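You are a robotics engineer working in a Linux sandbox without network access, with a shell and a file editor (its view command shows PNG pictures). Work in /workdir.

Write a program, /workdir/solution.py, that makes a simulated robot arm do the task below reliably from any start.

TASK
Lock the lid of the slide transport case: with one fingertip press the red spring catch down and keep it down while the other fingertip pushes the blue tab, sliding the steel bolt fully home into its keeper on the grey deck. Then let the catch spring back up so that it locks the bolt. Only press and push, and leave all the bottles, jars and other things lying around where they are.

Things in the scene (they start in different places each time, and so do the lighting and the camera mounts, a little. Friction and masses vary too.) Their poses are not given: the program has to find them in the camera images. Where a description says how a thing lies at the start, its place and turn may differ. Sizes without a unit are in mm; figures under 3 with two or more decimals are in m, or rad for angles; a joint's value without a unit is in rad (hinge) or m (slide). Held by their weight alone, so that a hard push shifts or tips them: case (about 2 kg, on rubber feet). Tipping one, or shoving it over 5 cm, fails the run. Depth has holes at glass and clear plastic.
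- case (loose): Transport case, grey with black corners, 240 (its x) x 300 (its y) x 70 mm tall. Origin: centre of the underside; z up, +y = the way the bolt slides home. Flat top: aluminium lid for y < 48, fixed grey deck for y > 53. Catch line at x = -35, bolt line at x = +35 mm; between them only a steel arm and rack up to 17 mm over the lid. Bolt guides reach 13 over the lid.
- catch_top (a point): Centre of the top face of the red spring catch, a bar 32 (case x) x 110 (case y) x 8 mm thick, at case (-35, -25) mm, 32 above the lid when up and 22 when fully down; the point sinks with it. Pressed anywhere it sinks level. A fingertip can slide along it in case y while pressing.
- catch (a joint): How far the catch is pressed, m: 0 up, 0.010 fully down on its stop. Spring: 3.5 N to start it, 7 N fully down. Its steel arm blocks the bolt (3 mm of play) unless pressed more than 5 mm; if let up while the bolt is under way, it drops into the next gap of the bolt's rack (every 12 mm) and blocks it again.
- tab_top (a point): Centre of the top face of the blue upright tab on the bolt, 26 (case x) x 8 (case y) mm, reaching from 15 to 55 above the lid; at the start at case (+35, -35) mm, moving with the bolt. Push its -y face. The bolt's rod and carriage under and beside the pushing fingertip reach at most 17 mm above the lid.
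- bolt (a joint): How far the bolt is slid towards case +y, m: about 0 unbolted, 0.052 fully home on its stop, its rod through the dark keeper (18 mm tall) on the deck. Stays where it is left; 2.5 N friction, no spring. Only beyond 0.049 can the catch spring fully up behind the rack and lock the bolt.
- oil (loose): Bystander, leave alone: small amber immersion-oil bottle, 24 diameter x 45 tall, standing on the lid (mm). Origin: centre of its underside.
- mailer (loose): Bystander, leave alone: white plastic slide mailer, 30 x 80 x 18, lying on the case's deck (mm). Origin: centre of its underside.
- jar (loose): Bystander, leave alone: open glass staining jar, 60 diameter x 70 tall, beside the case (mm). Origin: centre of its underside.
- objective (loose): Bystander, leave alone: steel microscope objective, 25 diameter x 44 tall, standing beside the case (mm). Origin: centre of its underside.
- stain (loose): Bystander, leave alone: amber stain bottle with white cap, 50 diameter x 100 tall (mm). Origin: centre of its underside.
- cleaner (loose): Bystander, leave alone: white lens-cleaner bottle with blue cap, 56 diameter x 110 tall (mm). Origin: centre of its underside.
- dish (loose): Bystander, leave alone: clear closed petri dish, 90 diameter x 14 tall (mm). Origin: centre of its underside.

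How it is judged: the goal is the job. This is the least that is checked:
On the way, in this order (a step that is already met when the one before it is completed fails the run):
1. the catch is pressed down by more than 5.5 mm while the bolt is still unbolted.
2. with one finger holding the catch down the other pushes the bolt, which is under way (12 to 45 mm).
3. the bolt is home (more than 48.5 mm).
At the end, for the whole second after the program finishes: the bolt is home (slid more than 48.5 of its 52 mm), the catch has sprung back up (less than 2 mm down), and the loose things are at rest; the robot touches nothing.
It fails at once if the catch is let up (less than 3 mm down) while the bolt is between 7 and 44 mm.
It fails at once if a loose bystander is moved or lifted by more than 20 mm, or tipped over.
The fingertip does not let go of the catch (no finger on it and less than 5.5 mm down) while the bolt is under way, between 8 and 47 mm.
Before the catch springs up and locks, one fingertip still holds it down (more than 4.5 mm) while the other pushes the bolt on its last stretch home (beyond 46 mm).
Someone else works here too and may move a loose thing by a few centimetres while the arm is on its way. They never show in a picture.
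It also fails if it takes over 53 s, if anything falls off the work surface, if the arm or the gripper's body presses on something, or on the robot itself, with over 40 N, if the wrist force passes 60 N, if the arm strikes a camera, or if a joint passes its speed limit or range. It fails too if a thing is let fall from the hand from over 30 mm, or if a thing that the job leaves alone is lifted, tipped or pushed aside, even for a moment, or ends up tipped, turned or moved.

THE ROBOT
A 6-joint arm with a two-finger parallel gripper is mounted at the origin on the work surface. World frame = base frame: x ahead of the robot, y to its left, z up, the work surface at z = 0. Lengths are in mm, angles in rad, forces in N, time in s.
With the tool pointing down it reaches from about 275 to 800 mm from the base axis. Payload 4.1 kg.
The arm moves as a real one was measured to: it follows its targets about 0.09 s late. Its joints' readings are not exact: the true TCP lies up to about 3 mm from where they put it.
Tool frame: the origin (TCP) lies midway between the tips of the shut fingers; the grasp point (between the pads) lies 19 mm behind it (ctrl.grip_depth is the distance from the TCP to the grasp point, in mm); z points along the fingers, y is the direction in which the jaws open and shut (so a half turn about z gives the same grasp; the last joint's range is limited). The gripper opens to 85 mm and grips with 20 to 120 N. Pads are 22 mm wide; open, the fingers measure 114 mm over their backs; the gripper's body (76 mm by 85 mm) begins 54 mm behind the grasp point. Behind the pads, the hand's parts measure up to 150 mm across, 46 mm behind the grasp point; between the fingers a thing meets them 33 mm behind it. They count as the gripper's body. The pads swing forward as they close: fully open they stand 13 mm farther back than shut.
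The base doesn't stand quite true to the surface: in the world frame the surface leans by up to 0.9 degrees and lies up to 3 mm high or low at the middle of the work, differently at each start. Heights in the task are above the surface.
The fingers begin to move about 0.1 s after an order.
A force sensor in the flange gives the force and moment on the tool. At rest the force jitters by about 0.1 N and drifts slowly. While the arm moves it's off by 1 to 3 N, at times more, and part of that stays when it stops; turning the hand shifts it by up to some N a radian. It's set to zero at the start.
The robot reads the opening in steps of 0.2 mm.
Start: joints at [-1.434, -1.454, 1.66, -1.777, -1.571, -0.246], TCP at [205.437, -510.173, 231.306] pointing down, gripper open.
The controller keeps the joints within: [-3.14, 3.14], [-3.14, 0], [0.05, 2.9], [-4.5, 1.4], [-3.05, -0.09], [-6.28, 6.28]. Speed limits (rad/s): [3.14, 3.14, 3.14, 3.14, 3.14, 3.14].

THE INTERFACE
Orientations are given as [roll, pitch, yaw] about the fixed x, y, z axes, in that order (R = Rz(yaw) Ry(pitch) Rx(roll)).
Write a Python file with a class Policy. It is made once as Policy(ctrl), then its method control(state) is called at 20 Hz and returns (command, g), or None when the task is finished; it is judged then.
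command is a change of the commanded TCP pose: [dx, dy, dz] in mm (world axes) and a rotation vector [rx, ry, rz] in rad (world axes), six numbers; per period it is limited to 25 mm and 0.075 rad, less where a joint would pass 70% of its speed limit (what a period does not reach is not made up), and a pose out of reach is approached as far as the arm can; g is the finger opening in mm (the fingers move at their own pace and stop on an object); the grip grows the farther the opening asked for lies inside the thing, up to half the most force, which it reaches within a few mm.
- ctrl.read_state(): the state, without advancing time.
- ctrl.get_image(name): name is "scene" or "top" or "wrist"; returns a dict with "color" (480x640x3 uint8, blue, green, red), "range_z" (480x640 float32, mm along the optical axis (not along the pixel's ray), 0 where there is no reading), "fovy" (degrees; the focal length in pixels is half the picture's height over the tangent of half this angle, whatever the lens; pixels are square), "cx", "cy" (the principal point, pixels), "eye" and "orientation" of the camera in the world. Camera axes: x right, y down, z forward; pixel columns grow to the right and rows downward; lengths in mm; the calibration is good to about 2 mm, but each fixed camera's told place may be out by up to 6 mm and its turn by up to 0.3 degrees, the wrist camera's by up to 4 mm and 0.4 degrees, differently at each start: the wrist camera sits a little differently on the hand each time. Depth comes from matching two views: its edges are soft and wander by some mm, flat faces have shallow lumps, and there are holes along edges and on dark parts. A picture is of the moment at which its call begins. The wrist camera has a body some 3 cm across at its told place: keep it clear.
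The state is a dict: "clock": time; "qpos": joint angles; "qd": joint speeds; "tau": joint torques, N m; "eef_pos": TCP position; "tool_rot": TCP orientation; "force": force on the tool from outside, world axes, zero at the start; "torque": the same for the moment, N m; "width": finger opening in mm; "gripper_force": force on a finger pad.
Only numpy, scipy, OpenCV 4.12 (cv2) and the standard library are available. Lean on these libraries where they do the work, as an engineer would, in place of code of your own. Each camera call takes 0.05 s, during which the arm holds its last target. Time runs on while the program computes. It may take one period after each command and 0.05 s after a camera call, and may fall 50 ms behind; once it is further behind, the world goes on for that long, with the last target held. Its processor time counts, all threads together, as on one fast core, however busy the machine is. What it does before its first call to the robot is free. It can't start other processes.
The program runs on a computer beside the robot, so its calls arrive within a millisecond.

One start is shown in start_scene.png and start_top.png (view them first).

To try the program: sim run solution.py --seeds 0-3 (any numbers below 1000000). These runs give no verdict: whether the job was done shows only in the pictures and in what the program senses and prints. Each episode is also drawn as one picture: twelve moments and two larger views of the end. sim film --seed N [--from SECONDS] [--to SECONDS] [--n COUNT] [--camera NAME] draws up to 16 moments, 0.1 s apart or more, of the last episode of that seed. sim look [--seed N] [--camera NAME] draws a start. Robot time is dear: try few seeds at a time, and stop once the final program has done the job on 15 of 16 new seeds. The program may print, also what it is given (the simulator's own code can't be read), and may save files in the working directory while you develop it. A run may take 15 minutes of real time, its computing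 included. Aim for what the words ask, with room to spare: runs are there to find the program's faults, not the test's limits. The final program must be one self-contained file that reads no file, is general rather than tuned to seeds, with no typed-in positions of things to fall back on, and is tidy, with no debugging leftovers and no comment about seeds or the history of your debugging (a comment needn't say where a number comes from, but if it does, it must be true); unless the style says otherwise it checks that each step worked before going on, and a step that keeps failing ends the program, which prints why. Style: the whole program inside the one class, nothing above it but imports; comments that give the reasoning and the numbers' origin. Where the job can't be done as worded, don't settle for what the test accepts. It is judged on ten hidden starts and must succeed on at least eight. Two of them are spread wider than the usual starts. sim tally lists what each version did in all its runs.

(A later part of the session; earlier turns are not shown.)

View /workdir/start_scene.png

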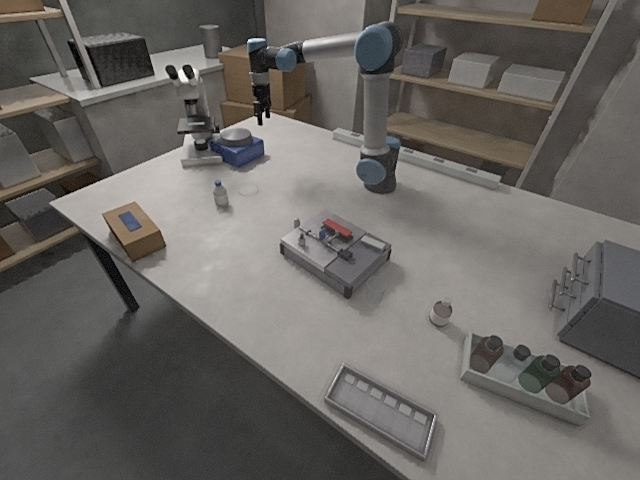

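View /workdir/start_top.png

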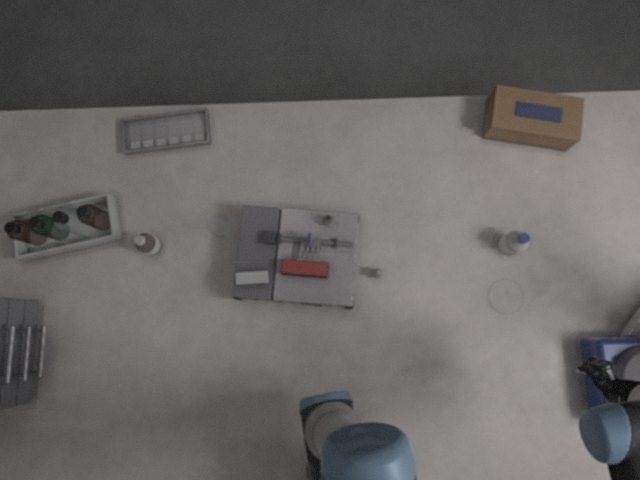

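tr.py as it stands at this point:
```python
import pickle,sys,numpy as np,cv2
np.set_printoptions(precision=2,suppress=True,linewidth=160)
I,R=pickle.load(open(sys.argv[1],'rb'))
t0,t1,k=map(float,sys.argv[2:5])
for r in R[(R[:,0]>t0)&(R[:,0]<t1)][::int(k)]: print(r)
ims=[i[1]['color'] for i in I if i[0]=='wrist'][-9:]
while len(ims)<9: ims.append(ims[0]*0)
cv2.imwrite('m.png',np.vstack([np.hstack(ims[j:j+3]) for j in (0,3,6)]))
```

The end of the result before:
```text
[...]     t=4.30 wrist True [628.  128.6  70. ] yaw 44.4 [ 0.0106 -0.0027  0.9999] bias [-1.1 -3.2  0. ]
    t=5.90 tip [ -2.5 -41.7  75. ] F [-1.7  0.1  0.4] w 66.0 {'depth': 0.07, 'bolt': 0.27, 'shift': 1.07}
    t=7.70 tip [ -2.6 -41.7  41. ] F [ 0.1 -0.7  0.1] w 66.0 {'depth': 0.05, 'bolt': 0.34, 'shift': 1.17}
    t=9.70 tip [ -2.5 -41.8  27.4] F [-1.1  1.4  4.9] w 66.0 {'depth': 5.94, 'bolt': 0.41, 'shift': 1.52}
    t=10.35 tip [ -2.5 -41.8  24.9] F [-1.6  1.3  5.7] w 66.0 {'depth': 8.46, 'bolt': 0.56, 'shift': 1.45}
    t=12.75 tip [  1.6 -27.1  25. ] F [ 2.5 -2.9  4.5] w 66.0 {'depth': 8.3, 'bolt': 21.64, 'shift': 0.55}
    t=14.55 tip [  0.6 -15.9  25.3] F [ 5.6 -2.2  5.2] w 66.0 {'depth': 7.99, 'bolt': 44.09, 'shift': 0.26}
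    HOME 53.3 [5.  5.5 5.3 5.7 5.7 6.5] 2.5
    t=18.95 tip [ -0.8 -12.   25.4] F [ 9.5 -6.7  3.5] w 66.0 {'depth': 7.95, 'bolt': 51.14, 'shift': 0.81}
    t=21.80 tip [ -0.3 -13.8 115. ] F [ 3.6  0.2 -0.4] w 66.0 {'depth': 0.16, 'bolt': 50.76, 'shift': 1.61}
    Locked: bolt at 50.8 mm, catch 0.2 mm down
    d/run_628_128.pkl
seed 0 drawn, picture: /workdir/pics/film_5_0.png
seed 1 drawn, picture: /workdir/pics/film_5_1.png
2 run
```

```bash
cd /workdir; python3 tr.py d/run_624_-44.pkl 9.7 19.5 3;echo; python3 tr.py d/run_628_128.pkl 10.3 20.5 3
```

View /workdir/m.png

```text
[  9.8   -2.51 -41.57  23.71  -2.51 -41.68  24.08  -2.06  -1.5    5.78  65.96]
[  9.95  -2.29 -41.13  23.71  -2.44 -41.52  24.07  -1.98  -1.82   6.41  65.96]
[ 10.1   -1.93 -40.37  23.71  -2.17 -41.03  24.09  -1.79  -1.27   6.47  65.96]
[ 10.25  -1.46 -39.34  23.71  -1.72 -40.2   24.12  -1.16  -1.01   6.05  65.96]
[ 10.4   -0.95 -38.08  23.71  -1.18 -39.11  24.15  -0.84  -0.23   5.86  65.96]
[ 10.55  -0.44 -36.65  23.71  -0.62 -37.81  24.21  -0.45   0.01   5.88  65.96]
[ 10.7    0.05 -35.11  23.71  -0.14 -36.47  24.18  -1.34  -1.03   6.89  65.96]
[ 10.85   0.47 -33.52  23.71   0.28 -34.98  24.16  -2.86  -1.85   6.43  65.96]
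[ 11.     0.81 -31.94  23.71   0.65 -33.44  24.12  -2.41  -1.55   5.06  65.96]
[ 11.15   1.07 -30.44  23.71   0.97 -31.91  24.1   -3.65  -2.33   5.39  65.96]
[ 11.3    1.25 -29.1   23.71   1.21 -30.43  24.09  -3.7   -2.45   5.86  65.96]
[ 11.45   1.36 -27.97  23.71   1.4  -29.13  24.07  -2.77  -1.77   4.99  65.96]
[ 11.6    1.42 -27.13  23.71   1.57 -28.05  24.09  -2.02  -1.39   5.18  65.96]
[ 11.75   1.45 -26.64  23.71   1.7  -27.27  24.1   -0.11  -1.51   4.54  65.96]
[ 11.9    1.45 -26.54  23.71   1.76 -26.85  24.1    0.26  -0.88   4.11  65.96]
[ 12.05   1.45 -26.54  23.71   1.78 -26.78  24.12   0.02  -0.96   4.08  65.96]
[ 12.25   1.46 -26.24  23.71   1.79 -26.75  24.14   0.32  -0.61   4.16  65.96]
[ 12.4    1.48 -25.42  23.71   1.82 -26.36  24.13  -0.61  -1.07   4.6   65.96]
[ 12.55   1.48 -24.21  23.71   1.9  -25.51  24.2    0.04  -0.7    5.36  65.96]
[ 12.7    1.42 -22.73  23.71   1.95 -24.26  24.25   0.43  -1.15   5.21  65.96]
[ 12.85   1.28 -21.11  23.71   1.95 -22.79  24.31   0.36  -1.22   5.87  65.96]
[ 13.     1.07 -19.48  23.71   1.85 -21.16  24.35   1.01  -1.2    5.99  65.96]
[ 13.15   0.81 -17.96  23.71   1.65 -19.55  24.37   0.95  -0.87   5.8   65.96]
[ 13.3    0.53 -16.67  23.71   1.4  -18.06  24.38   0.67  -1.75   5.24  65.96]
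[ 13.45   0.3  -15.74  23.71   1.15 -16.85  24.38  -1.06  -0.83   6.36  65.96]
[ 13.6    0.17 -15.27  23.71   0.91 -15.96  24.39  -0.09  -1.03   5.94  65.96]
[ 13.75   0.16 -15.24  23.71   0.81 -15.57  24.38   0.03  -1.     5.71  65.96]
[ 13.9    0.15 -15.19  23.71   0.8  -15.52  24.38   0.24  -0.84   5.86  65.96]
[ 14.1    0.11 -15.04  23.71   0.79 -15.46  24.39   0.02  -0.7    6.11  65.96]
[ 14.25   0.06 -14.89  23.71   0.75 -15.3   24.38   0.03  -0.73   6.1   65.96]
[ 14.4    0.02 -14.74  23.71   0.7  -15.16  24.38   0.39  -0.87   5.75  65.96]
[ 14.55  -0.02 -14.59  23.71   0.67 -15.01  24.38  -0.2   -1.03   6.01  65.96]
[ 14.7   -0.07 -14.44  23.71   0.63 -14.86  24.41   0.32  -0.96   5.77  65.96]
[ 14.85  -0.11 -14.29  23.71   0.58 -14.7   24.4    0.19  -1.05   5.74  65.96]
[ 15.    -0.16 -14.14  23.71   0.54 -14.55  24.4   -0.19  -0.91   5.55  65.96]
[ 15.15  -0.21 -13.99  23.71   0.5  -14.41  24.42  -0.43  -1.22   5.77  65.96]
[ 15.3   -0.25 -13.84  23.71   0.43 -14.23  24.37   0.27  -1.06   5.92  65.96]
[ 15.45  -0.3  -13.69  23.71   0.39 -14.11  24.4    0.04  -0.8    5.93  65.96]
[ 15.6   -0.35 -13.54  23.71   0.36 -13.97  24.41   0.29  -1.56   5.97  65.96]
[ 15.75  -0.4  -13.39  23.71   0.29 -13.8   24.39   0.53  -0.69   5.63  65.96]
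[ 15.9   -0.45 -13.24  23.71   0.25 -13.66  24.39  -0.04  -0.61   5.64  65.96]
[ 16.05  -0.5  -13.09  23.71   0.19 -13.49  24.4   -0.39  -0.62   5.71  65.96]
[ 16.2   -0.56 -12.94  23.71   0.14 -13.35  24.4   -0.13  -0.55   5.6   65.96]
[ 16.35  -0.61 -12.79  23.71   0.08 -13.18  24.38  -0.54  -0.68   6.16  65.96]
[ 16.5   -0.66 -12.64  23.71   0.05 -13.06  24.4   -0.23  -0.29   5.65  65.96]
[ 16.65  -0.72 -12.48  23.71  -0.02 -12.89  24.4   -0.42  -0.3    5.78  65.96]
[ 16.8   -0.77 -12.33  23.71  -0.06 -12.75  24.41  -0.51  -0.28   5.68  65.96]
[ 16.95  -0.83 -12.18  23.71  -0.12 -12.59  24.41  -0.01  -0.66   5.6   65.96]
[ 17.1   -0.89 -12.03  23.71  -0.18 -12.44  24.41  -0.02  -0.15   6.04  65.96]
[ 17.25  -0.94 -11.88  23.71  -0.24 -12.3   24.39  -0.89  -0.74   5.8   65.96]
[ 17.4   -1.   -11.73  23.71  -0.24 -12.21  24.4    0.19  -1.73   5.86  65.96]
[ 17.55  -1.06 -11.58  23.71  -0.22 -12.2   24.4    1.2   -2.85   5.11  65.96]
[ 17.7   -1.12 -11.42  23.71  -0.18 -12.24  24.42   1.65  -4.34   4.86  65.96]
[ 17.85  -1.14 -11.37  23.71  -0.12 -12.27  24.44   2.04  -5.33   4.44  65.96]
[ 18.    -1.12 -11.43  23.71  -0.13 -12.29  24.41   2.5   -5.37   5.03  65.96]
[ 18.2   -0.87 -12.08  23.71  -0.05 -12.44  24.44   1.95  -5.3    4.62  65.96]
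[ 18.35  -0.53 -13.02  23.71  -0.06 -12.76  24.39   0.19  -2.37   5.25  65.96]
[ 18.5   -0.3  -13.68  23.71   0.11 -13.46  24.34  -0.47  -1.39   6.22  65.96]
[ 18.65  -0.29 -13.74  24.18   0.24 -13.92  24.33  -1.19   0.19   5.36  65.96]
[ 18.8   -0.29 -13.74  26.26   0.2  -13.99  25.02  -1.29   0.06   4.79  65.96]
[ 18.95  -0.29 -13.74  29.34   0.19 -13.95  27.2   -0.3    0.54   3.91  65.96]
[ 19.1   -0.29 -13.74  32.68   0.17 -13.94  30.28   0.07   0.69   3.32  65.96]
[ 19.25  -0.29 -13.74  35.51  -0.16 -13.81  33.28  -3.25   2.62  -0.26  65.96]
[ 19.4   -0.29 -13.74  37.09  -0.27 -13.75  35.79  -3.06   1.46  -0.85  65.96]

[ 10.35  -2.56 -41.7   24.44  -2.5  -41.76  24.91  -1.58   1.32   5.7   65.96]
[ 10.55  -2.4  -41.38  24.44  -2.47 -41.71  24.91  -1.04   1.25   5.54  65.96]
[ 10.7   -2.08 -40.72  24.44  -2.29 -41.34  24.91  -1.12   1.28   5.49  65.96]
[ 10.85  -1.64 -39.77  24.44  -1.9  -40.67  24.93   0.1    0.86   5.53  65.96]
[ 11.    -1.14 -38.58  24.44  -1.43 -39.75  24.97   0.2   -0.23   5.04  65.96]
[ 11.15  -0.62 -37.21  24.44  -0.89 -38.58  25.     0.62  -0.6    4.48  65.96]
[ 11.3   -0.13 -35.7   24.44  -0.44 -37.33  25.05  -0.4   -1.6    4.68  65.96]
[ 11.45   0.32 -34.11  24.44  -0.07 -35.93  25.03  -0.64  -2.84   4.96  65.96]
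[ 11.6    0.69 -32.52  24.44   0.32 -34.39  25.02  -0.91  -2.37   4.58  65.96]
[ 11.75   0.98 -30.99  24.44   0.64 -32.86  25.01  -0.6   -2.9    4.33  65.96]
[ 11.9    1.18 -29.59  24.44   0.89 -31.38  25.01  -0.94  -3.15   4.96  65.96]
[ 12.05   1.31 -28.38  24.44   1.1  -29.99  25.02  -0.62  -3.73   4.8   65.96]
[ 12.2    1.39 -27.44  24.44   1.3  -28.82  25.03   0.88  -3.2    4.04  65.96]
[ 12.35   1.42 -26.82  24.44   1.44 -27.9   25.04   1.47  -3.92   4.08  65.96]
[ 12.5    1.43 -26.6   24.44   1.54 -27.33  25.02   2.6   -3.18   4.31  65.96]
[ 12.65   1.43 -26.6   24.44   1.55 -27.14  25.02   2.8   -2.95   4.71  65.96]
[ 12.85   1.44 -26.47  24.44   1.56 -27.13  25.03   3.02  -2.93   4.74  65.96]
[ 13.     1.46 -25.81  24.44   1.58 -26.91  25.03   2.59  -3.59   4.7   65.96]
[ 13.15   1.47 -24.71  24.44   1.67 -26.17  25.07   3.12  -3.06   4.65  65.96]
[ 13.3    1.43 -23.31  24.44   1.73 -25.03  25.14   4.58  -2.7    5.08  65.96]
[ 13.45   1.32 -21.72  24.44   1.75 -23.62  25.22   4.5   -3.27   5.58  65.96]
[ 13.6    1.13 -20.08  24.44   1.68 -22.02  25.27   4.82  -3.32   5.13  65.96]
[ 13.75   0.88 -18.51  24.44   1.49 -20.42  25.28   5.71  -2.96   5.2   65.96]
[ 13.9    0.6  -17.13  24.44   1.26 -18.87  25.32   5.69  -2.38   4.84  65.96]
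[ 14.05   0.35 -16.07  24.44   0.98 -17.54  25.31   5.8   -3.01   5.73  65.96]
[ 14.2    0.18 -15.43  24.44   0.75 -16.53  25.29   6.4   -2.87   5.58  65.96]
[ 14.35   0.15 -15.3   24.44   0.6  -15.95  25.28   5.77  -2.67   5.45  65.96]
[ 14.5    0.15 -15.3   24.44   0.57 -15.86  25.3    5.66  -2.08   4.98  65.96]
[ 14.7    0.1  -15.15  24.44   0.57 -15.82  25.29   5.94  -2.5    5.3   65.96]
[ 14.85   0.06 -15.    24.44   0.52 -15.68  25.3    5.82  -2.15   5.46  65.96]
[ 15.     0.02 -14.85  24.44   0.49 -15.55  25.31   5.7   -2.56   5.31  65.96]
[ 15.15  -0.03 -14.7   24.44   0.45 -15.37  25.29   5.16  -2.56   5.26  65.96]
[ 15.3   -0.07 -14.55  24.44   0.4  -15.24  25.3    5.41  -2.14   4.92  65.96]
[ 15.45  -0.11 -14.4   24.44   0.36 -15.07  25.27   5.7   -2.91   5.25  65.96]
[ 15.6   -0.16 -14.25  24.44   0.31 -14.93  25.29   5.55  -2.8    4.95  65.96]
[ 15.75  -0.21 -14.1   24.44   0.28 -14.77  25.3    5.64  -2.15   4.87  65.96]
[ 15.9   -0.25 -13.95  24.44   0.21 -14.63  25.29   5.68  -2.28   4.83  65.96]
[ 16.05  -0.3  -13.8   24.44   0.18 -14.48  25.29   5.49  -2.1    5.13  65.96]
[ 16.2   -0.35 -13.65  24.44   0.13 -14.34  25.29   5.15  -2.06   5.21  65.96]
[ 16.35  -0.4  -13.5   24.44   0.09 -14.19  25.31   5.41  -2.3    5.21  65.96]
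[ 16.5   -0.45 -13.35  24.44   0.03 -14.02  25.29   5.25  -2.39   5.28  65.96]
[ 16.65  -0.5  -13.2   24.44  -0.01 -13.88  25.31   5.77  -2.11   5.55  65.96]
[ 16.8   -0.56 -13.05  24.44  -0.07 -13.75  25.31   5.47  -2.2    5.52  65.96]
[ 16.95  -0.61 -12.9   24.44  -0.11 -13.58  25.3    5.38  -2.08   5.51  65.96]
[ 17.1   -0.66 -12.75  24.44  -0.16 -13.42  25.31   5.74  -2.     5.54  65.96]
[ 17.25  -0.72 -12.6   24.44  -0.22 -13.28  25.31   6.1   -2.04   5.5   65.96]
[ 17.4   -0.77 -12.45  24.44  -0.29 -13.13  25.3    5.78  -2.33   5.48  65.96]
[ 17.55  -0.83 -12.3   24.44  -0.33 -12.98  25.33   6.17  -2.24   5.34  65.96]
[ 17.7   -0.88 -12.15  24.44  -0.39 -12.82  25.29   6.34  -2.06   5.09  65.96]
[ 17.85  -0.94 -11.99  24.44  -0.45 -12.67  25.29   6.91  -2.06   5.64  65.96]
[ 18.    -1.   -11.84  24.44  -0.51 -12.52  25.29   6.53  -1.82   5.73  65.96]
[ 18.15  -1.06 -11.69  24.44  -0.56 -12.37  25.31   6.24  -2.22   5.41  65.96]
[ 18.3   -1.12 -11.54  24.44  -0.6  -12.26  25.31   7.08  -3.09   5.3   65.96]
[ 18.45  -1.18 -11.39  24.44  -0.6  -12.23  25.33   8.33  -4.18   4.66  65.96]
[ 18.6   -1.24 -11.23  24.44  -0.58 -12.23  25.37   9.21  -5.27   3.53  65.96]
[ 18.75  -1.28 -11.13  24.44  -0.7  -12.11  25.37   9.33  -6.51   4.03  65.96]
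[ 18.9   -1.28 -11.13  24.44  -0.75 -12.07  25.36   9.29  -6.64   3.87  65.96]
[ 19.1   -1.12 -11.55  24.44  -0.73 -12.09  25.38   9.    -5.99   3.89  65.96]
[ 19.25  -0.77 -12.46  24.44  -0.71 -12.48  25.34   5.35  -4.7    5.74  65.96]
[ 19.4   -0.44 -13.38  24.44  -0.41 -13.18  25.25   4.61  -3.35   4.79  65.96]
[ 19.55  -0.3  -13.8   24.44  -0.18 -13.93  25.16   3.74  -1.52   4.97  65.96]
[ 19.7   -0.3  -13.8   25.44  -0.09 -14.21  25.19   3.26  -1.45   5.04  65.96]
[ 19.85  -0.3  -13.8   27.94  -0.1  -14.2   26.4    3.22  -1.59   4.12  65.96]
[ 20.    -0.3  -13.8   31.19  -0.1  -14.18  28.99   3.95  -1.41   3.15  65.96]
[ 20.15  -0.3  -13.8   34.44  -0.12 -14.15  32.17   4.01  -1.35   2.09  65.96]
[ 20.3   -0.3  -13.8   36.94  -0.29 -13.82  34.9    3.01   0.36  -1.66  65.96]
[ 20.45  -0.3  -13.8   37.94  -0.27 -13.81  37.16   3.78   0.01  -1.56  65.96]
```

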